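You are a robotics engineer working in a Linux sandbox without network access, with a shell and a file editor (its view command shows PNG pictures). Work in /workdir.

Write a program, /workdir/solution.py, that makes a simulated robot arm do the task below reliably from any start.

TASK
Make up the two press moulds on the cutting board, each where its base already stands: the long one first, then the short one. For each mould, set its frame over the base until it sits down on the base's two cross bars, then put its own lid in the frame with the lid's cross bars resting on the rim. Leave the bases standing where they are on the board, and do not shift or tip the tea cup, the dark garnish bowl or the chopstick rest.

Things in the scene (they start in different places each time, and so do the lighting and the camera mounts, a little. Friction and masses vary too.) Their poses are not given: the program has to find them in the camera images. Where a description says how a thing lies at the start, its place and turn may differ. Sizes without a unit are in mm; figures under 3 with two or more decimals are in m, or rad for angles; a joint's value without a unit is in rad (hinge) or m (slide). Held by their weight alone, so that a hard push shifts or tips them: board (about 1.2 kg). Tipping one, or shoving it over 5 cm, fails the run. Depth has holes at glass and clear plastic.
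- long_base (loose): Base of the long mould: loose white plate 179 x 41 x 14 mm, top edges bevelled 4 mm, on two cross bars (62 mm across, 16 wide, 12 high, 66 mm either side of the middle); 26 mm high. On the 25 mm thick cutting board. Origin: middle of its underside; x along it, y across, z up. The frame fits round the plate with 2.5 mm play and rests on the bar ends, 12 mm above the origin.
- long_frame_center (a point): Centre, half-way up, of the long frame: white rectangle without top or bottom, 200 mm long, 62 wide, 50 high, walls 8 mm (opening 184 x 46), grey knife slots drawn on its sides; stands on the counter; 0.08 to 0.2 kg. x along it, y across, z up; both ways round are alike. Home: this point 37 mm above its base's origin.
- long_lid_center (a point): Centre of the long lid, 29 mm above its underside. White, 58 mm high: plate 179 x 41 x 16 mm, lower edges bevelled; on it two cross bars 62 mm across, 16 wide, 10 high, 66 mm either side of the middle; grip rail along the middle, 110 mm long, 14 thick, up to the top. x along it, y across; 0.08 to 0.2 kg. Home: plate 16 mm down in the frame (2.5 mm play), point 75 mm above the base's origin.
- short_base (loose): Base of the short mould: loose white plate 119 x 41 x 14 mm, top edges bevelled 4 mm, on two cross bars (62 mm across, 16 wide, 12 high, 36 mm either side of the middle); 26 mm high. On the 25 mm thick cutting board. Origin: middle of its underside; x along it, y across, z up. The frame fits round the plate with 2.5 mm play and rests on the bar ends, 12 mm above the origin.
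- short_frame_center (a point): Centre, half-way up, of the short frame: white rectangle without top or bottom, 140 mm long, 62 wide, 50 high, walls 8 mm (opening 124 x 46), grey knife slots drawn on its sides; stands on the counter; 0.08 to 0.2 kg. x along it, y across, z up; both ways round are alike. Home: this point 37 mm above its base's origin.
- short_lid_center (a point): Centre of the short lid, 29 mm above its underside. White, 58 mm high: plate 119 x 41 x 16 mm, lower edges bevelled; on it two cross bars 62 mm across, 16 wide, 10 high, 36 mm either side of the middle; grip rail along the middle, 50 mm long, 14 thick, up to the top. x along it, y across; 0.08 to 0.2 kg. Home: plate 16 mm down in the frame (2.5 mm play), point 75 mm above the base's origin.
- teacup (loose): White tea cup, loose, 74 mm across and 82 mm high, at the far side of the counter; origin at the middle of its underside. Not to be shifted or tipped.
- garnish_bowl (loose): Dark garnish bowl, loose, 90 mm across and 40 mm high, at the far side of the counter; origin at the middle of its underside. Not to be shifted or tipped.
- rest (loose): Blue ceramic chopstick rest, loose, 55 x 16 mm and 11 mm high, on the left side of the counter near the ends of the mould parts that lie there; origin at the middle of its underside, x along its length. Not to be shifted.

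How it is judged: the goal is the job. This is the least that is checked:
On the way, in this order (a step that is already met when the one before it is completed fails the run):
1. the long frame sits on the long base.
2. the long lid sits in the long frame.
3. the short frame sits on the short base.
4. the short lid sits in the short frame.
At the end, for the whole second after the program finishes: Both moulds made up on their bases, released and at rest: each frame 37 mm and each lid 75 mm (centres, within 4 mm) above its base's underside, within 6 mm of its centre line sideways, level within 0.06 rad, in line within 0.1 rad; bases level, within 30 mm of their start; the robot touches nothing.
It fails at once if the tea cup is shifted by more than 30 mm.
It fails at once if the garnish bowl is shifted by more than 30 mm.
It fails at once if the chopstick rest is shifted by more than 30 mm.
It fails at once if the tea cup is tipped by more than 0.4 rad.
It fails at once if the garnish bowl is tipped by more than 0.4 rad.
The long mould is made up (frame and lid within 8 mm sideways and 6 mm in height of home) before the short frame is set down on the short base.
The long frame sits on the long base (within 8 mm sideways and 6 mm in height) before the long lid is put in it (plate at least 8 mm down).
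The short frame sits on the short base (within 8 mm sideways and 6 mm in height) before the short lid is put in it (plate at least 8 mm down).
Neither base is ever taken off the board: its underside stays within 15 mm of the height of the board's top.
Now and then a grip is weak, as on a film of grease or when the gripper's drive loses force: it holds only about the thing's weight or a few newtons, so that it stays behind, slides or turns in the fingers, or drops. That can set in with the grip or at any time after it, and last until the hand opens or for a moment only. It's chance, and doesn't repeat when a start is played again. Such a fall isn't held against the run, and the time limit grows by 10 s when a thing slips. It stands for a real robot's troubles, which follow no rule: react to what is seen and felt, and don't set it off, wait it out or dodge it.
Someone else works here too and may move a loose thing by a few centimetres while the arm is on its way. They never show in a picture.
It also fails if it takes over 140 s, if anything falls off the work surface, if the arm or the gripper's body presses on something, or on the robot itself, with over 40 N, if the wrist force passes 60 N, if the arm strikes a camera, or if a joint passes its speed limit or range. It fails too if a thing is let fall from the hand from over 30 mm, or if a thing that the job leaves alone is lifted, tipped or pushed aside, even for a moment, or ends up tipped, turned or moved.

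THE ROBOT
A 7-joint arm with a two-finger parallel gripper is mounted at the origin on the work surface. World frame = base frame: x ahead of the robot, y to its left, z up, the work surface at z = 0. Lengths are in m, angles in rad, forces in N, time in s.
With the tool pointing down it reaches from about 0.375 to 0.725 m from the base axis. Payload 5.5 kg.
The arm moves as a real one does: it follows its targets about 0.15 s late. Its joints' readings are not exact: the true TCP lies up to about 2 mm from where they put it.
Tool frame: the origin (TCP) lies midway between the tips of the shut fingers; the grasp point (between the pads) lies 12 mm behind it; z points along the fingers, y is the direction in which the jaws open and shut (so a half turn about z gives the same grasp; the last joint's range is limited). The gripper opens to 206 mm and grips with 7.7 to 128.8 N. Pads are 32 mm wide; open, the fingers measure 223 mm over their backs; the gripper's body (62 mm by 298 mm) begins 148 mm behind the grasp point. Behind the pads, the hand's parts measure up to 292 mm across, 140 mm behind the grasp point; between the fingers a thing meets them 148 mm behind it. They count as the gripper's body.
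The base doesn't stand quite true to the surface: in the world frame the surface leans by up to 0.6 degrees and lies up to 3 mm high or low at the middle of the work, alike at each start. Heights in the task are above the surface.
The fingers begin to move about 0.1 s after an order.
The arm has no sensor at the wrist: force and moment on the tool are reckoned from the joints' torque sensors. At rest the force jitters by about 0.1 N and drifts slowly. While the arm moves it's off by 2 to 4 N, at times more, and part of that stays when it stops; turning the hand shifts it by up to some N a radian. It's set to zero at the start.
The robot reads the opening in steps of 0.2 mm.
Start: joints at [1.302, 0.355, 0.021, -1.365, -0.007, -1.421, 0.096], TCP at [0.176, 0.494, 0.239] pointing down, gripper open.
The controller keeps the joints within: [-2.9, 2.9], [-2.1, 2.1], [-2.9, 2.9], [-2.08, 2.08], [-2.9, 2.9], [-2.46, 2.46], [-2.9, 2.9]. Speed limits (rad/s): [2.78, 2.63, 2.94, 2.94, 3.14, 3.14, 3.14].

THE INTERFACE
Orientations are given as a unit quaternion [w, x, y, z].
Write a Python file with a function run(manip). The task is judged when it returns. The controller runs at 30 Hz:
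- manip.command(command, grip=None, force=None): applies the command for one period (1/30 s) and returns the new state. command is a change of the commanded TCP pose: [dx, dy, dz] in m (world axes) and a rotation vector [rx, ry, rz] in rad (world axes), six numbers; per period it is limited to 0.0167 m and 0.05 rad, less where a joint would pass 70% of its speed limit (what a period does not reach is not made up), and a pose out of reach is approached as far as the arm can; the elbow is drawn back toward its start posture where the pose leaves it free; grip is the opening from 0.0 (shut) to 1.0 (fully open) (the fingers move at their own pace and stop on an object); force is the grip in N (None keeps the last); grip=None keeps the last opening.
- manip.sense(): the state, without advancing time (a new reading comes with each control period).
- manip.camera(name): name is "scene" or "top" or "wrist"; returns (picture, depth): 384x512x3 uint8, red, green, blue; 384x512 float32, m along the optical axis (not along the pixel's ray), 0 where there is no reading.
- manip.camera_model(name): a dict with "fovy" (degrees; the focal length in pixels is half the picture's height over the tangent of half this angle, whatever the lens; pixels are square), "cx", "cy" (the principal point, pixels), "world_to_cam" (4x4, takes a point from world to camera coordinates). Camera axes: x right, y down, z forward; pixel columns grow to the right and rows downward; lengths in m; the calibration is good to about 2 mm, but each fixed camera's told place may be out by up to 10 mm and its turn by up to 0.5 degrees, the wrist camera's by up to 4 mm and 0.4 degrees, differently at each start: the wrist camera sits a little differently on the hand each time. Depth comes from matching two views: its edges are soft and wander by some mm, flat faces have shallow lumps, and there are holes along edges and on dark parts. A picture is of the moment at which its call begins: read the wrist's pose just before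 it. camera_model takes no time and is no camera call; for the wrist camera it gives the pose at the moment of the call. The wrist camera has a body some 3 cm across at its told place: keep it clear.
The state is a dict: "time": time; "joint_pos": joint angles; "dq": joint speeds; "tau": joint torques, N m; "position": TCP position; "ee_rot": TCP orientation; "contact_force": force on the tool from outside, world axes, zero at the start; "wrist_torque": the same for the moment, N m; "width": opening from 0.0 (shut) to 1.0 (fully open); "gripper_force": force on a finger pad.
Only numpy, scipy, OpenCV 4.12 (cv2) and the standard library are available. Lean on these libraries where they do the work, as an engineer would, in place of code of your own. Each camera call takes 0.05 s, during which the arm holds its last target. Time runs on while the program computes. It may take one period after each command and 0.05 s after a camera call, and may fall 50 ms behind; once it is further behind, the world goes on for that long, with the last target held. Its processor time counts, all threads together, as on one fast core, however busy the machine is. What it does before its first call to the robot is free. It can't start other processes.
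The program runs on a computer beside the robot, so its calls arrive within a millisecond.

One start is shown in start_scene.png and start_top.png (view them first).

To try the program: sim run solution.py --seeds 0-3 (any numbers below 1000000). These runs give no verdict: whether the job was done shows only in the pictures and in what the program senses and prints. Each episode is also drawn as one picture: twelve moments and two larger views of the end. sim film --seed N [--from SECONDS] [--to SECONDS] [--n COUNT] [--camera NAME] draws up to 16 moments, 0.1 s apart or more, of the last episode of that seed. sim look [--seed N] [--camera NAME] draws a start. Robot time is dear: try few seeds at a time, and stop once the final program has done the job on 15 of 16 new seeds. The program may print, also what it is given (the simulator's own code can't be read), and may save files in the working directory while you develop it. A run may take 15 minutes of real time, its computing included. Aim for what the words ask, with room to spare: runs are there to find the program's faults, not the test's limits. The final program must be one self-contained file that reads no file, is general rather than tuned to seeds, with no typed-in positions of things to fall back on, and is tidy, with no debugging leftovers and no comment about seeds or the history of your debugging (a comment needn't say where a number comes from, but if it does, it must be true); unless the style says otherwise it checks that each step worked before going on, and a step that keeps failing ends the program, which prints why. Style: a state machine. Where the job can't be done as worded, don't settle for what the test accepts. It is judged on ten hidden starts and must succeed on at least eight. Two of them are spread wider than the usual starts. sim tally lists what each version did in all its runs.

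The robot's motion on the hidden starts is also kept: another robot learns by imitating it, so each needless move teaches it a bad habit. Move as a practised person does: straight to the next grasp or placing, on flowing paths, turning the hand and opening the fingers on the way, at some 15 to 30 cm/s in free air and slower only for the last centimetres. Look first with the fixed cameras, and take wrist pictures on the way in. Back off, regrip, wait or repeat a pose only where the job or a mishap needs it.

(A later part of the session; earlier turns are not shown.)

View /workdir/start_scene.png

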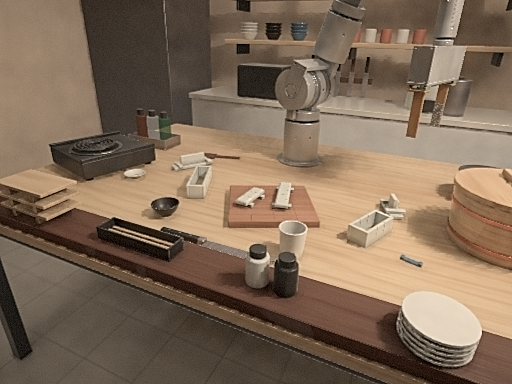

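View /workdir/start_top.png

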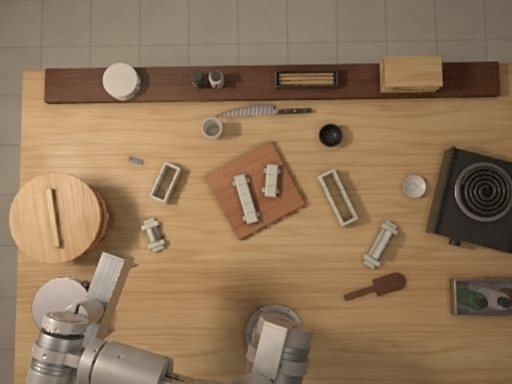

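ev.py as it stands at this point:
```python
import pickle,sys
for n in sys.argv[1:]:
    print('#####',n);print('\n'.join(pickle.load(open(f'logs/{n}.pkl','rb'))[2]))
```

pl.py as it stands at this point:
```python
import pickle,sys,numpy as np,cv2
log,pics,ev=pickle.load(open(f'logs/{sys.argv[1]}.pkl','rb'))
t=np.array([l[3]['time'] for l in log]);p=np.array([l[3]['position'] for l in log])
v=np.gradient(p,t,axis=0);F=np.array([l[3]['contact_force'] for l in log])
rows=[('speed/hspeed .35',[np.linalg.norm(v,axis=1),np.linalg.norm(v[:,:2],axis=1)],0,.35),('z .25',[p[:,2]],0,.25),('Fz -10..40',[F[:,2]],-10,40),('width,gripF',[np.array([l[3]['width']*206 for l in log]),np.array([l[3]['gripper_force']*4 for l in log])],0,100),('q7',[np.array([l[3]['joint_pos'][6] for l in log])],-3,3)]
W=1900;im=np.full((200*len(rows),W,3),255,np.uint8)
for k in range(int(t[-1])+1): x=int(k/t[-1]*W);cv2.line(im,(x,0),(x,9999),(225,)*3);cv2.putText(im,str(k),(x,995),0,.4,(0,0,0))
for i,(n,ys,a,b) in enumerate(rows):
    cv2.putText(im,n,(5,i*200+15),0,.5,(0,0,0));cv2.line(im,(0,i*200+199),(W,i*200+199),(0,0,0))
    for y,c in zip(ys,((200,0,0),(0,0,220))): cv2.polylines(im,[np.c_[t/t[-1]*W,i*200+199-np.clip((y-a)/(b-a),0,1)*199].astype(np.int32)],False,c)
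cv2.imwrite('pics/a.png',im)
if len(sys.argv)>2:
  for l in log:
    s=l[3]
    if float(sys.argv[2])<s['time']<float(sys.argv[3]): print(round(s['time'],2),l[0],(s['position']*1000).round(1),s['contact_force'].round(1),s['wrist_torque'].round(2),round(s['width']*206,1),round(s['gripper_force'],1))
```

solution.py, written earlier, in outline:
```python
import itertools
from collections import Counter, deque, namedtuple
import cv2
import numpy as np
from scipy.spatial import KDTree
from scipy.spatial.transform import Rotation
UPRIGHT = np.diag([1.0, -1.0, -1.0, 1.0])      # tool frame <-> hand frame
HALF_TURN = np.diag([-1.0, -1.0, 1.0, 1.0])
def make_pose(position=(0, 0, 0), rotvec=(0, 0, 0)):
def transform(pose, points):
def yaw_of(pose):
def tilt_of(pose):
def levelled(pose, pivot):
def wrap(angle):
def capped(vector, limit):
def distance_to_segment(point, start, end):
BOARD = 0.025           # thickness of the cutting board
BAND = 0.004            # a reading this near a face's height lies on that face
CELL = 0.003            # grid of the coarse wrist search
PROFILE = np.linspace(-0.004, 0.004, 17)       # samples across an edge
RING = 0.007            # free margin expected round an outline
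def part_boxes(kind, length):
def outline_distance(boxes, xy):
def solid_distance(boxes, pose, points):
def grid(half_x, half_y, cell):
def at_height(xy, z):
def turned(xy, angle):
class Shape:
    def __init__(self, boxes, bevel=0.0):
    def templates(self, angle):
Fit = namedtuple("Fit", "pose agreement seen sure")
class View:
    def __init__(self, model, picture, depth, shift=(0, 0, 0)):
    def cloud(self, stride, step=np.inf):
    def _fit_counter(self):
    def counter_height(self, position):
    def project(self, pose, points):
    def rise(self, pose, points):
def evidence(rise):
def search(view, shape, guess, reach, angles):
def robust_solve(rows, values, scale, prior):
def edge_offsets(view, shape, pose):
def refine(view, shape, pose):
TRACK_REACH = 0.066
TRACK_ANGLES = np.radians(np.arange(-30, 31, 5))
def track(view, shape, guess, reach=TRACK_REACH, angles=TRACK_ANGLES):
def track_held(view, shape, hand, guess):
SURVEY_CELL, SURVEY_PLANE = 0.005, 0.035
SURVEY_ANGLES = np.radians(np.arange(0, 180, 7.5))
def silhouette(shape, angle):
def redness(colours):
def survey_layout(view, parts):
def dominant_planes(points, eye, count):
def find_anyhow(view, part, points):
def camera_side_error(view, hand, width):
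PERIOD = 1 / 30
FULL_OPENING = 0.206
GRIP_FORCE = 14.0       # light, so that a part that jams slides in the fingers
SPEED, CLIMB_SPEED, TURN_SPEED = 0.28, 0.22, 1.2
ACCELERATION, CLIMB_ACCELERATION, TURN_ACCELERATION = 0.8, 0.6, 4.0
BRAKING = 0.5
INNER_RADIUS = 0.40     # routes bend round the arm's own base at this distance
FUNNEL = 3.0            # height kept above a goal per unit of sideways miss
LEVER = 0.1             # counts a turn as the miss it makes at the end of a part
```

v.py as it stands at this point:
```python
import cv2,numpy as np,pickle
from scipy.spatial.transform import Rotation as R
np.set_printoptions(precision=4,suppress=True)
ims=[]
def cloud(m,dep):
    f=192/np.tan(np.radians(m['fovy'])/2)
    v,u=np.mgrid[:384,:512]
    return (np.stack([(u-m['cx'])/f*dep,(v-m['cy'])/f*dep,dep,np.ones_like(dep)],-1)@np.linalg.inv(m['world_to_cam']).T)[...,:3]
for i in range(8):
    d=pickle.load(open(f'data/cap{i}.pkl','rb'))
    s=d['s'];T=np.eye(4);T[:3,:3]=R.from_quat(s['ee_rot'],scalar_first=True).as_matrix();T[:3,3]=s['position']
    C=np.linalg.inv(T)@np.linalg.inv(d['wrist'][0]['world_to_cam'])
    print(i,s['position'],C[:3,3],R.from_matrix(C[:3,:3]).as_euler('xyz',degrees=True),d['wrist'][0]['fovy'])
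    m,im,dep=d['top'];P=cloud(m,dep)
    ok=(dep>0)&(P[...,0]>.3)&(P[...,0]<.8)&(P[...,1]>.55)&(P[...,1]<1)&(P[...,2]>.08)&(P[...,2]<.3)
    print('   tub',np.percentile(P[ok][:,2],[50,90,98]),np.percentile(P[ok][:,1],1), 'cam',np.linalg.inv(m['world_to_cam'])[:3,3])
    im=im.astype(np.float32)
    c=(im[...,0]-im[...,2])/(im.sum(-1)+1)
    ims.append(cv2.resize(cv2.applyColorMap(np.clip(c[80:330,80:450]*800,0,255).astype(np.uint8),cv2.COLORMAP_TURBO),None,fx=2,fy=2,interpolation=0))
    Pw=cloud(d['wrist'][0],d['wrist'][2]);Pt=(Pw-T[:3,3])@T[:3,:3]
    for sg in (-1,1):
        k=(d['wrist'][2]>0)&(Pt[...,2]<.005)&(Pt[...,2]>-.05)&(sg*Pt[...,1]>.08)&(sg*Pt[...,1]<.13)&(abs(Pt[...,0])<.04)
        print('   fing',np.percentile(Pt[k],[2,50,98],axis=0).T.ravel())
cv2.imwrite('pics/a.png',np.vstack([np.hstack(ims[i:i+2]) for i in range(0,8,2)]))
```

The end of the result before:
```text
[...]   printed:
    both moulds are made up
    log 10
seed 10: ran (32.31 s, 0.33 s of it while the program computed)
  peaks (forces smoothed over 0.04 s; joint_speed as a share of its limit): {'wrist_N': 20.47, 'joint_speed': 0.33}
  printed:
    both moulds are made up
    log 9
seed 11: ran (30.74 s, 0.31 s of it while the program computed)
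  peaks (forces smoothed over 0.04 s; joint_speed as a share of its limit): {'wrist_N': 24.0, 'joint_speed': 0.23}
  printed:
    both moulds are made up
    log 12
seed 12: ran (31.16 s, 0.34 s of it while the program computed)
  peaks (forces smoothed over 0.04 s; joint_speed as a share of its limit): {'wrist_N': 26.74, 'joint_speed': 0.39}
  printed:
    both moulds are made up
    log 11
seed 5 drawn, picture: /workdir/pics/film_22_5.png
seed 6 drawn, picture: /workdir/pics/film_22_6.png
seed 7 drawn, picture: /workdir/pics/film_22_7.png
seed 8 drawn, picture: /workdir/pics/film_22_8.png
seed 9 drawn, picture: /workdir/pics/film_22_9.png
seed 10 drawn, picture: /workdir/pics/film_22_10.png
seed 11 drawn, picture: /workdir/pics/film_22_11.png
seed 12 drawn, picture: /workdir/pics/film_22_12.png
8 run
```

```bash
cd /workdir; python3 ev.py 5 6 7 8 9 10 11 12| grep -E "####|False|WEAK|choose|anyhow|regrip|find"; python3 pl.py 8 24.9 25.8;python3 pl.py 6 11.9 13.2; cat > st.py <<'E'
import pickle,sys,re,numpy as np
for n in sys.argv[1:]:
    ev=pickle.load(open(f'logs/{n}.pkl','rb'))[2];seat=None;out=[]
    for e in ev:
        m=re.search(r'(\w+) track \S+ \[(.*?)\] ag (\S+) seen (\S+) (\w+)',e)
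        if not m: continue
        p=np.array(eval(m[2]))
        if m[1]=='carry' and m[5]=='True': seat=p;sn=m[3],m[4]
        if m[1]=='release':
            a=np.radians(seat[5]);d=p-seat
            out.append(f"[{d[0]*np.cos(a)+d[1]*np.sin(a):4.1f} {-d[0]*np.sin(a)+d[1]*np.cos(a):4.1f} {d[2]:4.1f} {d[5]:4.1f} ag{m[3]} seat{sn[0]}/{sn[1]}]")
    print(n,' '.join(out))
E
python3 st.py 5 6 7 8 9 10 11 12; sim run drop.py --seeds 20-23
```

```text
##### 5
##### 6
7.71 pic6 carry track 0.090/0.026 [576.2, 93.4, 20.2, -0.1, -0.5, -13.7] ag 0.44 seen 0.91 False hand [570.  84. 134.]
12.07 WEAK True 4.2 w 14.0 z 0.028
12.07 == regrip long lid z 28.3 w 14.0 f 4.2
12.11 WEAK False 3.3 w 14.0 z 0.029
12.38 pic10 regrip track 0.090/0.058 [621.2, 273.5, -4.9, 0.2, -0.4, -0.3] ag 0.98 seen 0.54 True hand [624. 275.  32.]
20.84 pic18 carry track 0.060/0.026 [564.9, -17.9, 20.9, -0.5, 0.7, -20.7] ag 1.00 seen 0.10 False hand [599. -82. 136.]
24.41 pic22 approach track 0.060/0.058 [404.2, 357.7, -5.2, 1.6, 0.2, -53.6] ag 0.79 seen 0.21 False hand [453. 245. 162.]
##### 7
##### 8
25.52 WEAK True 0.0 w 7.9 z 0.060
25.52 == find short lid z 60.4 w 7.9 f 0.0
25.55 WEAK False 0.0 w 3.9 z 0.067
25.88 pic22 find track 0.060/0.058 [537.9, -222.0, -2.8, -0.1, 0.2, 14.6] ag 0.95 seen 0.69 True hand [ 543. -224.  120.]
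##### 9
16.54 pic14 approach track 0.070/0.050 [322.9, -359.5, -8.1, -1.1, -0.3, 39.6] ag 0.00 seen 0.10 False hand [ 393. -271.  164.]
##### 10
20.53 WEAK True 8.6 w 62.1 z 0.178
20.57 WEAK False 14.0 w 62.1 z 0.178
21.50 pic17 carry track 0.060/0.026 [692.2, -19.4, 21.7, 0.1, 1.2, 104.5] ag 0.88 seen 0.12 False hand [646.  87. 180.]
##### 11
19.09 pic17 carry track 0.060/0.026 [560.1, 194.1, 23.9, -0.8, 3.2, 81.3] ag 0.00 seen 0.08 False hand [581. 316. 131.]
##### 12
24.92 grasp [ 540.4 -224.4   29.9] [ 2.  -4.2  1.1] [-0.82 -0.19  0.64] 19.7 0.0
24.95 grasp [ 540.5 -224.3   29.8] [ 1.9 -4.2  1.5] [-0.84 -0.15  0.63] 17.7 0.0
24.98 grasp [ 540.6 -224.1   29.8] [ 2.2 -4.3  1.4] [-0.82 -0.21  0.66] 15.8 0.0
25.02 grasp [ 540.8 -223.8   29.7] [ 1.5 -3.5  3.4] [-0.79 -0.08  0.56] 14.0 4.3
25.05 grasp [ 540.9 -223.7   29.7] [-0.4 -6.  12.3] [-1.56  0.47  0.62] 14.0 14.0
25.08 grasp [ 541.  -223.6   29.7] [-1.4 -6.2 18.1] [-1.64  0.83  0.64] 14.0 14.0
25.12 carry [ 541.  -223.6   29.7] [-2.7 -4.5 23.3] [-1.13  1.19  0.67] 14.0 14.0
25.15 carry [ 541.  -223.6   29.7] [-3.1 -2.6 25.4] [-0.53  1.31  0.64] 14.0 14.0
25.18 carry [ 541.  -223.6   29.7] [-4.  -2.7 27.1] [-0.64  1.57  0.63] 14.0 14.0
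25.22 carry [ 541.  -223.5   29.7] [ 2.  -4.1  1.2] [-1.05 -0.15  0.61] 14.0 14.0
25.25 carry [ 541.  -223.2   29.9] [ 3.1 -4.9  0.2] [-0.98 -0.29  0.58] 14.0 14.0
25.28 carry [ 540.1 -222.6   30.5] [ 2.9 -3.9 -0.7] [-0.86 -0.26  0.6 ] 14.0 14.0
25.32 carry [ 538.8 -221.8   31.7] [ 2.1 -2.9 -2.4] [-0.56 -0.26  0.62] 14.0 14.0
25.35 carry [ 537.6 -221.3   34.1] [ 2.4 -3.3 -3.5] [-0.47 -0.4   0.79] 14.0 14.0
25.38 carry [ 536.9 -221.    37.5] [ 2.4 -2.8 -3.2] [-0.47 -0.34  0.75] 14.0 14.0
25.42 carry [ 536.9 -221.1   42. ] [ 2.4 -2.6 -3.6] [-0.33 -0.39  0.71] 14.0 14.0
25.45 carry [ 537.4 -221.5   47.4] [ 2.2 -3.  -3.6] [-0.26 -0.41  0.66] 13.9 14.0
25.48 carry [ 538.3 -221.8   53.7] [ 2.8 -3.7 -2.5] [-0.48 -0.43  0.73] 13.7 13.8
25.52 carry [ 539.1 -222.1   60.4] [ 2.9 -3.5 -2. ] [-0.29 -0.49  0.65] 7.9 0.0
25.55 find [ 539.8 -222.4   67.5] [ 3.4 -2.8 -1. ] [-0.26 -0.51  0.68] 3.9 0.0
25.58 find [ 540.4 -222.6   74.7] [ 2.8 -3.5 -0.2] [-0.45 -0.43  0.71] 1.9 0.0
25.62 find [ 541.  -222.9   81.9] [ 2.4 -3.7 -0.8] [-0.33 -0.46  0.69] 1.0 0.0
25.65 find [ 541.6 -223.    88.9] [ 2.7 -3.7 -0.5] [-0.33 -0.48  0.72] 3.9 0.0
25.68 find [ 542.3 -223.2   95.4] [ 2.2 -3.8  0.9] [-0.5  -0.34  0.65] 9.7 0.0
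25.72 find [ 542.8 -223.4  101.4] [ 2.1 -3.9  1. ] [-0.53 -0.3   0.61] 15.6 0.0
25.75 find [ 543.2 -223.5  106.7] [ 2.4 -4.7  1.4] [-0.7  -0.33  0.72] 18.9 0.0
25.78 find [ 543.5 -223.7  111.3] [ 3.  -3.5  1. ] [-0.43 -0.44  0.7 ] 20.5 0.0
11.91 grasp [621.3 274.2  28.1] [ 4.3 -1.3  0.6] [-0.23 -1.21 -0.53] 14.0 14.0
11.94 carry [621.3 274.2  28.1] [ 4.3 -1.3  0.6] [-0.26 -1.23 -0.55] 14.0 14.0
11.97 carry [621.3 274.2  28.1] [ 4.3 -1.2  0.9] [-0.23 -1.19 -0.54] 14.0 14.0
12.01 carry [621.2 274.3  28.1] [ 4.4 -1.3  0.8] [-0.25 -1.25 -0.57] 14.0 14.0
12.04 carry [621.2 274.3  28.1] [ 4.7 -1.  -0.6] [-0.23 -1.26 -0.55] 14.0 10.7
12.07 carry [620.8 274.1  28.3] [ 4.8 -0.4 -0.8] [-0.17 -1.31 -0.55] 14.0 4.2
12.11 regrip [620.1 273.7  29.1] [ 5.1 -1.3 -1.5] [-0.36 -1.46 -0.59] 14.0 3.3
12.14 regrip [619.6 273.3  30.5] [ 2.9 -2.4  0.2] [-0.58 -1.26 -0.6 ] 14.0 3.1
12.18 regrip [620.4 273.6  31.7] [ 5.9 -1.3  0.7] [-0.57 -1.58 -0.55] 14.0 3.1
12.21 regrip [620.7 273.8  31.9] [ 5.3 -0.9 -0. ] [-0.33 -1.51 -0.6 ] 14.0 3.1
12.24 regrip [621.  273.9  31.9] [ 3.7 -1.7 -0. ] [-0.54 -1.3  -0.55] 16.9 0.0
12.28 regrip [621.9 274.2  32. ] [ 3.4 -2.4 -0.8] [-0.84 -1.16 -0.35] 22.7 0.0
12.31 regrip [622.9 274.7  32. ] [ 3.6 -1.9 -0.1] [-0.66 -1.   -0.28] 29.0 0.0
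12.34 regrip [623.6 275.1  31.9] [ 3.3 -1.9 -0. ] [-0.68 -0.92 -0.22] 32.6 0.0
12.38 regrip [623.8 275.3  31.7] [ 3.5 -1.7 -0.3] [-0.62 -1.03 -0.33] 34.4 0.0
12.46 grasp [623.4 275.1  31.2] [ 3.8 -2.  -0.7] [-0.73 -1.21 -0.41] 35.7 0.0
12.49 grasp [623.1 275.   30.9] [ 3.8 -1.7 -0.3] [-0.56 -1.19 -0.46] 35.8 0.0
12.53 grasp [622.9 275.   30.6] [ 3.5 -1.9 -0.1] [-0.61 -1.07 -0.37] 36.0 0.0
12.56 grasp [622.7 274.9  30.4] [ 3.4 -1.8 -0. ] [-0.58 -0.99 -0.35] 33.9 0.0
12.59 grasp [622.5 274.7  30. ] [ 3.7 -1.9  0.7] [-0.49 -1.   -0.36] 30.5 0.0
12.62 grasp [622.1 274.6  29.6] [ 3.7 -2.2  0.9] [-0.51 -1.   -0.36] 27.1 0.0
12.66 grasp [621.8 274.3  29.3] [ 3.8 -2.2  0.6] [-0.55 -1.09 -0.4 ] 24.2 0.0
12.69 grasp [621.5 274.1  29.1] [ 3.9 -2.3  0.4] [-0.58 -1.14 -0.43] 21.8 0.0
12.72 grasp [621.2 273.9  28.9] [ 3.8 -2.2  0.4] [-0.51 -1.13 -0.45] 19.7 0.0
12.76 grasp [621.1 273.8  28.9] [ 3.7 -2.   0.3] [-0.47 -1.05 -0.43] 17.7 0.0
12.79 grasp [621.1 273.8  28.9] [ 3.8 -1.8  0.7] [-0.4  -1.06 -0.44] 15.8 0.0
12.82 grasp [621.1 273.8  28.9] [ 3.7 -1.7  1.1] [-0.39 -1.02 -0.47] 14.0 3.8
12.86 grasp [621.1 273.8  28.9] [ 4.1 -1.9  0.9] [-0.48 -1.17 -0.43] 14.0 14.0
12.89 grasp [621.1 273.8  28.9] [ 4.1 -1.9  0.8] [-0.48 -1.17 -0.44] 14.0 14.0
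12.93 carry [621.  273.8  28.9] [ 4.2 -2.   0.8] [-0.51 -1.18 -0.45] 14.0 14.0
12.96 carry [621.  273.8  28.9] [ 4.3 -2.1  0.8] [-0.54 -1.22 -0.46] 14.0 14.0
12.99 carry [621.  273.9  28.9] [ 4.2 -2.1  1.1] [-0.55 -1.22 -0.46] 14.0 14.0
13.03 carry [620.9 273.8  28.9] [ 5.1 -1.4  0.5] [-0.43 -1.39 -0.45] 14.0 14.0
13.06 carry [620.4 273.6  29. ] [ 4.7 -1.  -1.2] [-0.35 -1.31 -0.47] 14.0 14.0
13.09 carry [619.3 273.   29.3] [ 4.2 -1.2 -2.3] [-0.4  -1.26 -0.51] 14.0 14.0
13.12 carry [618.1 272.3  30.2] [ 3.8 -2.4 -4.3] [-0.86 -1.36 -0.44] 14.0 14.0
13.16 carry [617.3 271.6  32. ] [ 3.3 -2.2 -4.7] [-0.78 -1.24 -0.42] 14.0 14.0
13.19 carry [617.  271.1  35. ] [ 4.4 -1.6 -5.2] [-0.6  -1.61 -0.68] 14.0 14.0
5 [-0.3  0.8 11.9 -0.5 ag0.93 seat0.93/0.97] [-0.5  0.4 34.5  1.2 ag0.80 seat0.97/0.44] [-0.3  0.7 11.9  0.0 ag0.90 seat0.99/0.75] [ 0.8 -1.3 32.2  0.1 ag0.64 seat0.95/0.26]
6 [-0.4  2.3 11.5  0.3 ag0.89 seat0.99/0.84] [ 0.3 -0.7 33.9  0.2 ag0.83 seat0.98/0.40] [-0.2  0.6 11.7  0.0 ag0.87 seat0.96/0.95] [ 0.5 -1.3 33.5  0.6 ag0.60 seat0.97/0.54]
7 [ 0.4  0.8 11.1  0.2 ag0.90 seat0.95/0.96] [ 0.1 -1.5 33.1  0.6 ag0.76 seat0.95/0.42] [-0.5  0.4 10.9 -0.2 ag0.87 seat0.88/0.84] [-0.2 -0.7 34.0  1.7 ag0.73 seat0.92/0.32]
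8 [ 0.1  0.9 12.0  0.1 ag0.89 seat0.79/0.96] [ 0.0  0.2 34.0  0.4 ag0.75 seat0.97/0.32] [ 0.4  0.8 12.2  0.1 ag0.88 seat0.97/0.85] [ 0.4  0.1 34.0  0.7 ag0.60 seat0.88/0.31]
9 [ 0.1  0.4 11.9  0.1 ag0.90 seat0.99/0.77] [-0.5 -2.5 33.3  1.3 ag0.80 seat0.98/0.36] [-0.6  0.2 11.7 -0.5 ag0.86 seat0.95/0.90] [-0.3 -0.1 33.5 -0.3 ag0.65 seat0.89/0.23]
10 [-0.3 -0.3 12.1  0.0 ag0.90 seat0.92/0.96] [-0.1  0.3 34.7  0.3 ag0.77 seat0.96/0.43] [-0.2 -0.3 12.4  0.2 ag0.89 seat0.97/0.97] [-0.2 -0.8 33.6  0.3 ag0.63 seat0.98/0.19]
11 [ 0.1  0.4 12.1  0.1 ag0.91 seat0.99/0.93] [ 0.4  1.1 32.8  0.3 ag0.80 seat0.99/0.19] [ 0.5  0.2 12.1 -0.2 ag0.88 seat0.89/0.94] [-0.7 -0.7 34.3  0.8 ag0.60 seat1.00/0.48]
12 [ 0.0  0.9 11.7 -0.1 ag0.89 seat0.93/0.86] [ 0.1  1.2 34.5  0.6 ag0.77 seat0.91/0.31] [-0.1 -0.1 11.4 -0.5 ag0.92 seat1.00/0.75] [-0.2  0.9 33.9  0.2 ag0.62 seat0.91/0.35]
seed 20: ran (28.01 s, 5.78 s of it while the program computed)
  peaks (forces smoothed over 0.04 s; joint_speed as a share of its limit): {'wrist_N': 19.49, 'joint_speed': 0.28}; upsets: ['long_frame was moved 26 mm at 3.4 s']
  printed:
    8.2 s, long frame: no clear view of it and its seat
    8.3 s, long frame: no clear view of it and its seat
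    8.4 s, long frame: no clear view of it and its seat
    8.4 s, long frame: no clear view of it and its seat
    8.4 s, long frame: it slipped from the fingers
    18.7 s, long lid: it slipped from the fingers
    stopped: the long lid is nowhere to be seen
    log 13
seed 21: ran (36.63 s, 1.93 s of it while the program computed)
  peaks (forces smoothed over 0.04 s; joint_speed as a share of its limit): {'wrist_N': 21.51, 'joint_speed': 0.38}
  printed:
    8.3 s, long frame: it does not sit at home
    22.9 s, long lid: it slipped from the fingers
    33.8 s, short frame: it slipped from the fingers
    stopped: the short frame lies on its side
    log 15
seed 22: ran (27.4 s, 2.72 s of it while the program computed)
  peaks (forces smoothed over 0.04 s; joint_speed as a share of its limit): {'wrist_N': 40.05, 'joint_speed': 0.52}
  printed:
    7.3 s, long frame: it slipped from the fingers
    19.1 s, long lid: it slipped from the fingers
    25.7 s, long lid: no clear view of it and its seat
    25.8 s, long lid: no clear view of it and its seat
    25.9 s, long lid: no clear view of it and its seat
    25.9 s, long lid: no clear view of it and its seat
    26.0 s, long lid: no clear view of it and its seat
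    stopped: long lid: no clear view of it and its seat, again and again
    log 14
seed 23: ran (31.95 s, 4.35 s of it while the program computed)
  peaks (forces smoothed over 0.04 s; joint_speed as a share of its limit): {'wrist_N': 17.56, 'joint_speed': 0.5}; upsets: ['long_frame was moved 27 mm at 1.3 s']
  printed:
    5.7 s, long frame: it slipped from the fingers
    8.4 s, long frame: it is not where it was
    12.4 s, long frame: the grip feels weak
    20.6 s, long lid: it slipped from the fingers
    25.2 s, long lid: it slipped from the fingers
    stopped: the long lid lies on its side
    log 16
seed 20 drawn, picture: /workdir/pics/film_26_20.png
seed 21 drawn, picture: /workdir/pics/film_26_21.png
seed 22 drawn, picture: /workdir/pics/film_26_22.png
seed 23 drawn, picture: /workdir/pics/film_26_23.png
4 run
```

```bash
cd /workdir; python3 ev.py 13 14 15 16 | grep -A9 -E "DROP" | cut -c1-150; cat > sh.py <<'E'
import pickle,sys,cv2,numpy as np
ims=[]
for n in sys.argv[1:]:
    log,pics,ev=pickle.load(open(f'logs/{n}.pkl','rb'))
    for i,p in enumerate(pics):
        if p[1]=='find' and p[2]['position'][2]>.17 and (pics[i-1][1]!='find' or pics[i-1][2]['position'][2]<.17):
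            a=p[4][20:275,100:400,::-1].copy();a=cv2.resize(a,None,fx=1.6,fy=1.6);cv2.putText(a,f'{n}:{i}',(5,20),0,.7,(0,0,255),2);ims.append(a)
while len(ims)%4: ims.append(ims[0]*0)
cv2.imwrite('pics/a.png',np.vstack([np.hstack(ims[i:i+4]) for i in range(0,len(ims),4)]))
E
python3 sh.py 13 14 15 16
```

View /workdir/pics/a.png

```text
8.02 DROP at 0.034
8.18 WEAK True 0.0 w 64.5 z 0.134
8.25 pic6 carry track_held 0.100/0.050 [-3.7, 3.0, -58.9, 0.8, 11.4, -0.3] ag 0.33 seen 0.18 False hand [594.  47. 132.]
8.25 pic6 carry track 0.090/0.026 [601.7, 54.8, 21.8, -0.1, -0.1, -8.8] ag 0.94 seen 0.97 True hand [594.  47. 132.]
8.33 pic7 carry track_held 0.100/0.050 [-0.9, 0.4, -33.1, 0.0, 4.3, 0.1] ag 0.00 seen 0.00 False hand [595.  51. 126.]
8.33 pic7 carry track 0.090/0.026 [602.6, 55.6, 21.7, -0.2, -0.2, -9.2] ag 0.00 seen 0.95 False hand [595.  51. 126.]
8.38 pic8 carry track_held 0.100/0.050 [1.8, 0.4, -43.0, -0.0, -0.0, 0.1] ag 0.00 seen 0.00 False hand [596.  52. 122.]
8.38 pic8 carry track 0.090/0.026 [601.5, 55.4, 21.7, 0.3, -0.1, -9.0] ag 0.00 seen 0.97 False hand [596.  52. 122.]
8.43 pic9 carry track_held 0.100/0.050 [-1.9, 3.0, -60.4, 0.3, 25.4, 1.5] ag 0.29 seen 0.10 False hand [598.  53. 118.]
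8.43 pic9 carry track 0.090/0.026 [601.5, 55.6, 21.8, -0.0, -0.1, -9.1] ag 0.00 seen 0.95 False hand [598.  53. 118.]
--
18.27 DROP at 0.095
18.44 WEAK True 0.0 w 16.5 z 0.139
18.68 == find long lid z 138.4 w 5.6 f 0.0
18.71 WEAK False 0.0 w 2.7 z 0.138
18.91 pic20 find track 0.090/0.058 [605.3, 80.5, -9.6, 8.7, -1.3, -8.1] ag 0.05 seen 0.24 False hand [601.  58. 138.]
19.73 pic21 find_anyhow None
22.01 pic22 find_anyhow None
24.66 pic23 find_anyhow None
##### 14
0.00 == survey long frame z 238.1 w 206.0 f 0.0
--
6.88 DROP at 0.218
7.04 WEAK True 0.0 w 64.5 z 0.135
7.24 pic5 carry track_held 0.100/0.050 [2.4, -0.6, -37.4, -0.0, -4.3, 0.3] ag 0.00 seen 0.00 False hand [565. -44. 135.]
7.24 pic5 carry track 0.090/0.026 [570.3, 76.7, 17.9, -0.3, -0.4, 29.1] ag 0.98 seen 0.97 True hand [565. -44. 135.]
7.33 == find long frame z 134.8 w 40.2 f 0.0
7.36 WEAK False 0.0 w 31.9 z 0.135
7.69 pic6 find track 0.100/0.050 [567.6, 61.7, -6.5, -0.7, -0.5, 28.9] ag 0.16 seen 0.33 False hand [567.  36. 135.]
8.74 pic7 find_anyhow [531.3, -74.3, 25.2, -3.5, -10.7, 39.2]
8.74 == approach long frame z 183.5 w 70.0 f 0.0
9.17 pic8 approach track 0.100/0.050 [531.7, -74.6, 25.2, -4.1, -10.6, 39.5] ag 0.97 seen 0.65 True hand [526. -48. 183.]
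--
18.68 DROP at 0.125
18.78 pic17 carry track_held 0.090/0.058 [1.0, 0.0, -31.8, -0.1, -0.4, -0.2] ag 0.89 seen 0.48 True hand [523. -17. 136.]
18.78 pic17 carry track 0.100/0.050 [570.4, 80.8, 30.0, -0.5, -0.5, 28.9] ag 0.96 seen 0.95 True hand [523. -17. 136.]
18.87 WEAK True 0.0 w 17.4 z 0.135
19.13 == find long lid z 134.3 w 5.6 f 0.0
19.17 WEAK False 0.0 w 2.7 z 0.134
19.37 pic18 find track 0.090/0.058 [546.1, 112.5, -6.5, -1.6, -1.9, 0.6] ag 0.02 seen 0.05 False hand [565.  71. 134.]
20.25 pic19 find_anyhow [571.7, -3.2, 31.5, -39.8, -2.4, 32.1]
20.25 == approach long lid z 182.3 w 21.9 f 0.0
22.41 pic20 approach track 0.090/0.058 [571.9, -3.3, 31.6, -39.6, -2.3, 32.1] ag 0.65 seen 0.77 True hand [511.  24. 182.]
--
7.58 DROP at 0.005
7.80 WEAK True 0.0 w 64.5 z 0.114
8.00 == set_down long frame z 90.0 w 59.2 f 0.0
8.03 == release long frame z 87.0 w 52.1 f 0.0
8.07 WEAK False 0.0 w 44.2 z 0.084
8.33 pic7 release track 0.100/0.050 [713.2, 29.0, 34.1, 0.1, -0.0, -9.7] ag 0.01 seen 0.03 False hand [630.  20.  79.]
8.33 == find long frame z 78.5 w 64.8 f 0.0
8.42 pic8 find track 0.100/0.050 [694.3, 4.8, 35.0, -1.1, 0.7, -1.1] ag 0.01 seen 0.04 False hand [630.  21.  78.]
9.50 pic9 find_anyhow None
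10.51 pic10 find_anyhow None
--
22.53 DROP at 0.090
22.70 WEAK True 0.0 w 16.5 z 0.142
22.93 == find long lid z 139.7 w 5.6 f 0.0
22.97 WEAK False 0.0 w 2.7 z 0.140
23.17 pic21 find track 0.090/0.058 [673.5, 48.8, -1.0, 0.3, 1.6, 5.2] ag 0.03 seen 0.13 False hand [628.  18. 139.]
23.95 pic22 find_anyhow [605.9, -30.0, 22.9, 0.0, -0.4, -28.5]
23.95 == approach long lid z 187.0 w 21.9 f 0.0
24.12 pic23 approach track 0.090/0.058 [605.6, -30.3, 22.9, -0.4, -0.4, -28.7] ag 0.93 seen 0.94 True hand [578.  26. 187.]
24.83 pic24 approach track 0.090/0.058 [605.2, -30.4, 22.4, -0.2, -0.4, -28.6] ag 0.98 seen 0.75 True hand [607. -26. 141.]
25.62 == grasp long lid z 63.9 w 36.0 f 0.0
--
33.43 DROP at 0.086
33.60 WEAK True 0.0 w 64.5 z 0.179
33.83 == find short frame z 175.6 w 52.1 f 0.0
33.87 WEAK False 0.0 w 44.2 z 0.173
34.17 pic32 find track 0.070/0.050 [554.0, -126.7, -1.5, -1.0, 0.1, -36.1] ag 0.20 seen 0.40 False hand [ 594. -100.  147.]
34.95 pic33 find_anyhow [654.0, -27.2, 53.4, 89.8, -0.3, -29.2]
##### 16
0.00 == survey long frame z 238.1 w 206.0 f 0.0
0.05 == approach long frame z 238.1 w 206.0 f 0.0
1.68 pic2 approach track 0.100/0.050 [543.6, 403.0, -2.5, -0.6, 0.4, 87.2] ag 0.97 seen 0.83 True hand [440. 411. 192.]
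--
5.27 DROP at 0.213
5.43 WEAK True 0.0 w 64.5 z 0.134
5.67 == find long frame z 134.6 w 52.1 f 0.0
5.70 WEAK False 0.0 w 44.2 z 0.135
6.00 pic5 find track 0.100/0.050 [507.7, 49.0, -1.5, -0.7, 1.1, 33.1] ag 0.00 seen 0.15 False hand [500. -27. 135.]
6.88 pic6 find_anyhow [468.5, 187.3, 55.9, 161.0, 1.3, 11.3]
6.88 == approach long frame z 187.8 w 70.0 f 0.0
7.67 pic7 approach track 0.100/0.050 [467.0, 171.8, 7.4, -19.0, 0.3, 7.8] ag 0.26 seen 0.43 False hand [463. 107. 186.]
7.92 pic8 approach track 0.100/0.050 [467.1, 171.8, 8.0, -18.2, 1.4, 9.6] ag 0.18 seen 0.24 False hand [465. 155. 171.]
8.21 pic9 approach track 0.100/0.050 [467.0, 174.3, 6.3, -17.8, -0.4, 7.4] ag 0.36 seen 0.34 False hand [466. 184. 151.]
--
24.80 DROP at 0.062
24.97 WEAK True 0.0 w 16.5 z 0.141
25.20 == find long lid z 142.0 w 5.6 f 0.0
25.23 WEAK False 0.0 w 2.7 z 0.142
25.43 pic27 find track 0.090/0.058 [576.6, -72.1, -2.2, -0.3, 1.0, 2.1] ag 0.02 seen 0.13 False hand [499. -56. 137.]
26.28 pic28 find_anyhow None
28.71 pic29 find_anyhow [495.1, -47.5, 70.5, 60.1, -0.1, 21.4]
```

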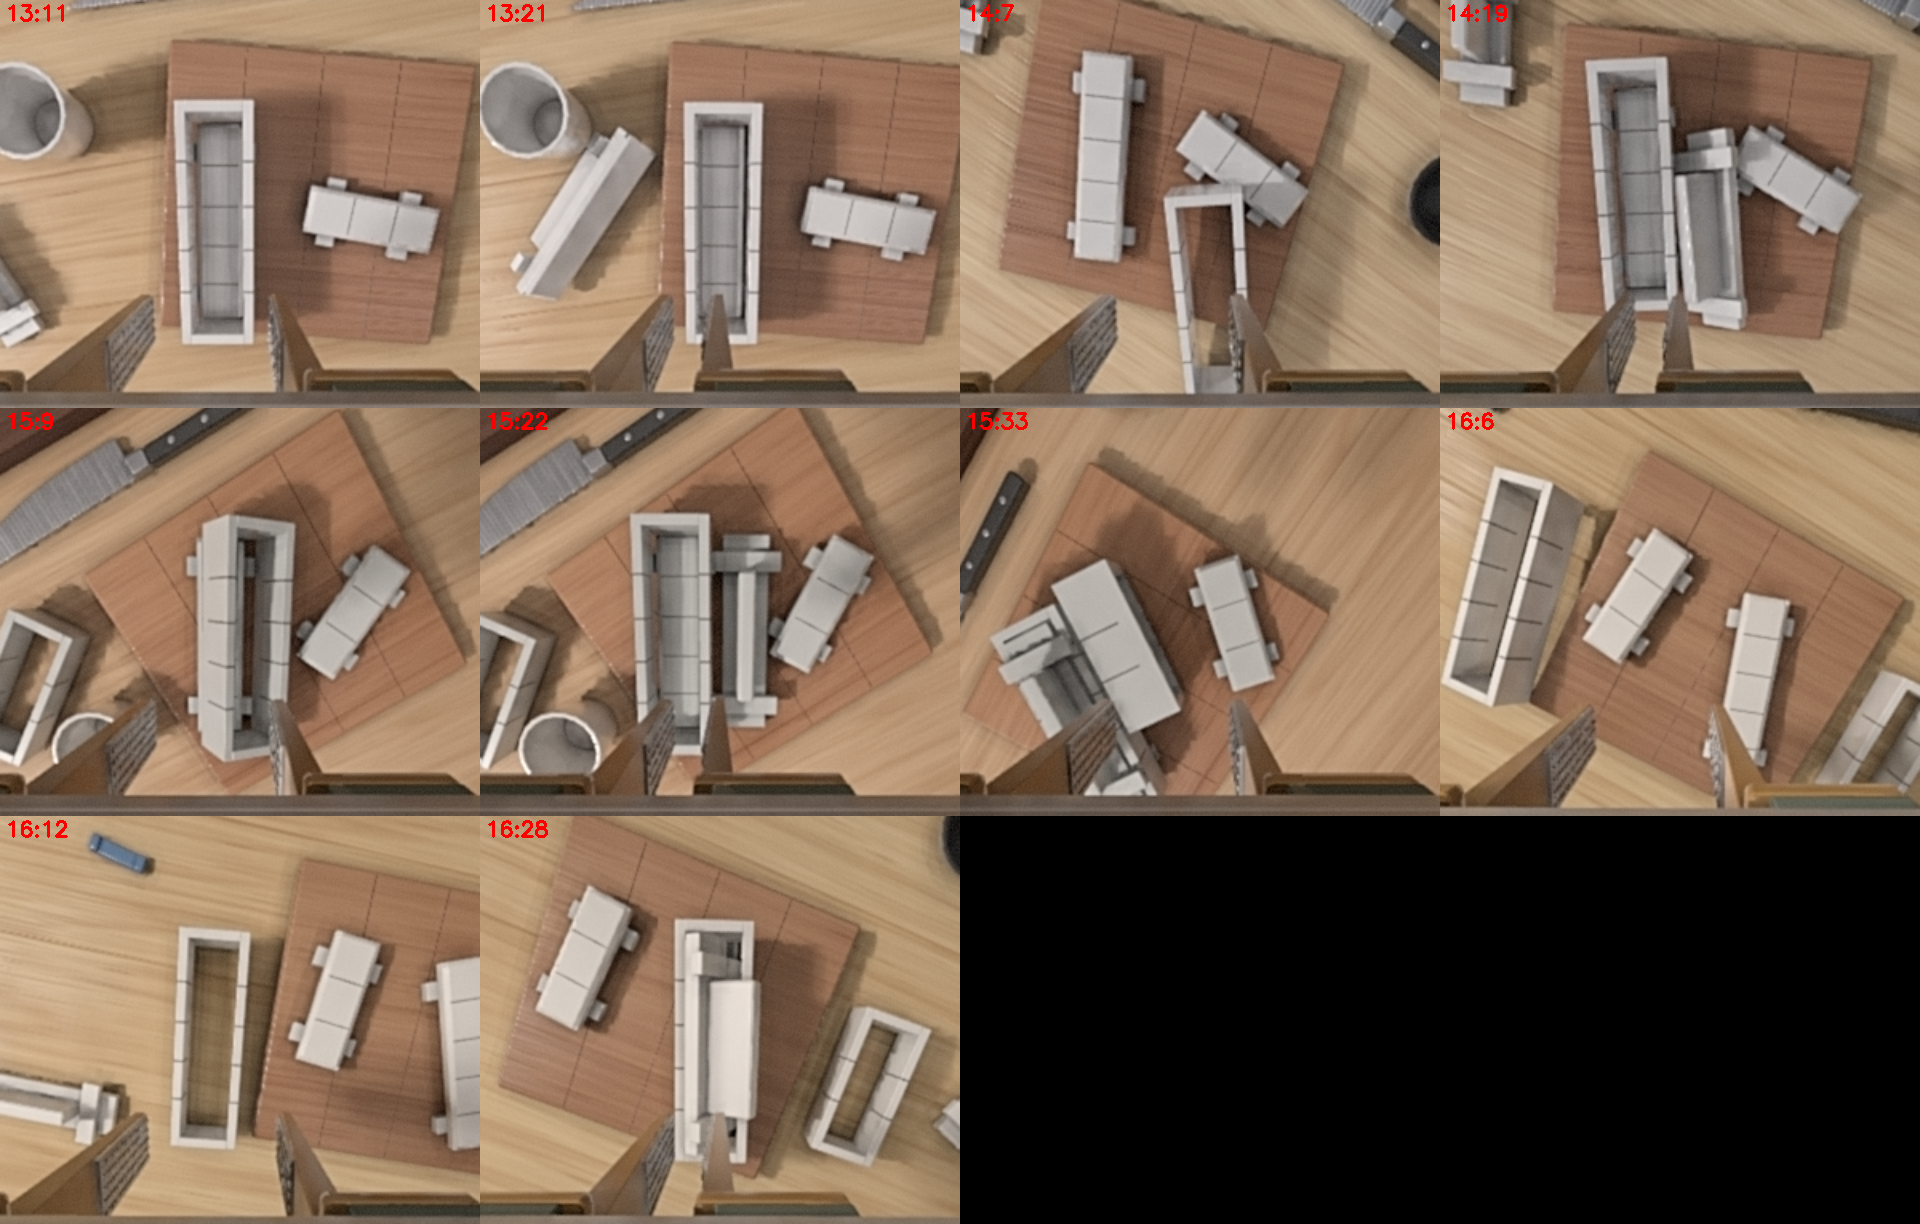

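```bash
cd /workdir; python3 ev.py 14 | tail -22 | cut -c1-150; cat > t4.py <<'E'
from solution import *
import pickle,re
j=Job();out=[]
for n,part,tag,k in ((8,5,'release',-1),(11,5,'release',-1),(5,2,'release',1),(6,0,'carry',None)):
    log,pics,ev=pickle.load(open(f'logs/{n}.pkl','rb'))
    e=[e for e in ev if f'{tag} track ' in e][k] if k else [e for e in ev if 'pic6 carry track ' in e][0]
    i=int(re.search(r'pic(\d+)',e)[1]);p=eval(re.search(r'\[(.*?)\]',e)[1]);v=View(*pics[i][3:]);sh=j.parts[part].shape
    T=make_pose(np.array(p[:3])/1000,Rotation.from_euler('xyz',p[3:],degrees=True).as_rotvec());f=refine(v,sh,T);T=f.pose
    off,iv,fo=edge_offsets(v,sh,T);px=v.project(T,sh.edges)[0]
    z=cv2.applyColorMap(np.clip((v.depth-v.project(T,np.array([0,0,sh.top]))[1]+.01)/.07*255,0,255).astype(np.uint8),cv2.COLORMAP_BONE)
    im=cv2.resize(z,None,fx=6,fy=6,interpolation=0)
    for q,o,a,b,t in zip(px,off,iv,fo,sh.telling):
        if a and t: cv2.circle(im,tuple(((q+.5)*6).astype(int)),4,(0,255,0) if b and abs(o)<.002 else (0,200,255) if b else (0,0,255),-1)
    out.append(im[110*6:275*6,200*6:280*6]);print(f.agreement)
cv2.imwrite('pics/a.png',np.hstack(out))
E
python3 t4.py
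```

View /workdir/pics/a.png

```text
20.25 pic19 find_anyhow [571.7, -3.2, 31.5, -39.8, -2.4, 32.1]
20.25 == approach long lid z 182.3 w 21.9 f 0.0
22.41 pic20 approach track 0.090/0.058 [571.9, -3.3, 31.6, -39.6, -2.3, 32.1] ag 0.65 seen 0.77 True hand [511.  24. 182.]
22.41 pic20 choose_grip [-0.1, 0.7, 32.0, 5.3, 0.9, 0.7] 0.014 0.026580218927453172
23.29 pic21 approach track 0.090/0.058 [572.8, -4.3, 32.5, -38.7, -2.3, 31.7] ag 0.89 seen 0.71 True hand [542.  41. 141.]
23.29 pic21 choose_grip [-0.1, 0.6, 32.0, 4.3, 0.9, 0.7] 0.014 0.02573775819126417
24.11 == grasp long lid z 65.0 w 39.7 f 1.2
24.51 == carry long lid z 59.9 w 35.2 f 22.1
25.27 pic22 carry track_held 0.090/0.058 [-3.2, -4.0, -44.1, -0.1, 4.2, 0.2] ag 0.94 seen 0.38 True hand [564.  44. 132.]
25.27 pic22 carry track 0.100/0.050 [570.1, 80.4, 30.5, 0.0, 0.0, 29.1] ag 0.00 seen 0.00 False hand [564.  44. 132.]
25.52 pic23 carry track_held 0.090/0.058 [-3.1, -3.6, -44.2, 0.6, 4.0, -0.3] ag 0.88 seen 0.38 True hand [573.  57. 147.]
25.52 pic23 carry track 0.100/0.050 [569.8, 81.0, 30.0, 0.0, 0.0, 28.9] ag 0.00 seen 0.00 False hand [573.  57. 147.]
25.74 pic24 carry track_held 0.090/0.058 [-2.9, -3.7, -44.5, 0.1, 3.7, -0.2] ag 0.88 seen 0.39 True hand [569.  70. 149.]
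25.74 pic24 carry track 0.100/0.050 [569.8, 81.0, 29.9, 0.0, 0.0, 28.9] ag 0.00 seen 0.00 False hand [569.  70. 149.]
25.79 pic25 carry track_held 0.090/0.058 [-3.0, -3.8, -44.3, 0.3, 4.0, 0.0] ag 0.89 seen 0.38 True hand [568.  74. 150.]
25.79 pic25 carry track 0.100/0.050 [570.3, 80.1, 29.9, 0.0, 0.0, 27.6] ag 0.00 seen 0.00 False hand [568.  74. 150.]
25.88 pic26 carry track_held 0.090/0.058 [-3.0, -4.2, -44.3, 0.3, 4.0, 0.2] ag 0.88 seen 0.38 True hand [567.  78. 150.]
25.88 pic26 carry track 0.100/0.050 [569.9, 81.0, 29.9, 0.0, -0.1, 28.9] ag 0.00 seen 0.01 False hand [567.  78. 150.]
25.93 pic27 carry track_held 0.090/0.058 [-3.1, -3.9, -44.5, 0.1, 3.8, 0.3] ag 0.91 seen 0.39 True hand [568.  80. 150.]
25.93 pic27 carry track 0.100/0.050 [567.4, 85.4, 28.9, 1.7, -1.3, 30.4] ag 0.00 seen 0.00 False hand [568.  80. 150.]
25.98 pic28 carry track_held 0.090/0.058 [-3.1, -3.6, -44.2, 0.9, 3.9, 0.4] ag 0.77 seen 0.39 True hand [568.  82. 150.]
25.98 pic28 carry track 0.100/0.050 [565.5, 86.3, 29.8, 0.3, 1.7, 24.3] ag 0.00 seen 0.00 False hand [568.  82. 150.]
0.6
0.6
0.7875
0.4375
```

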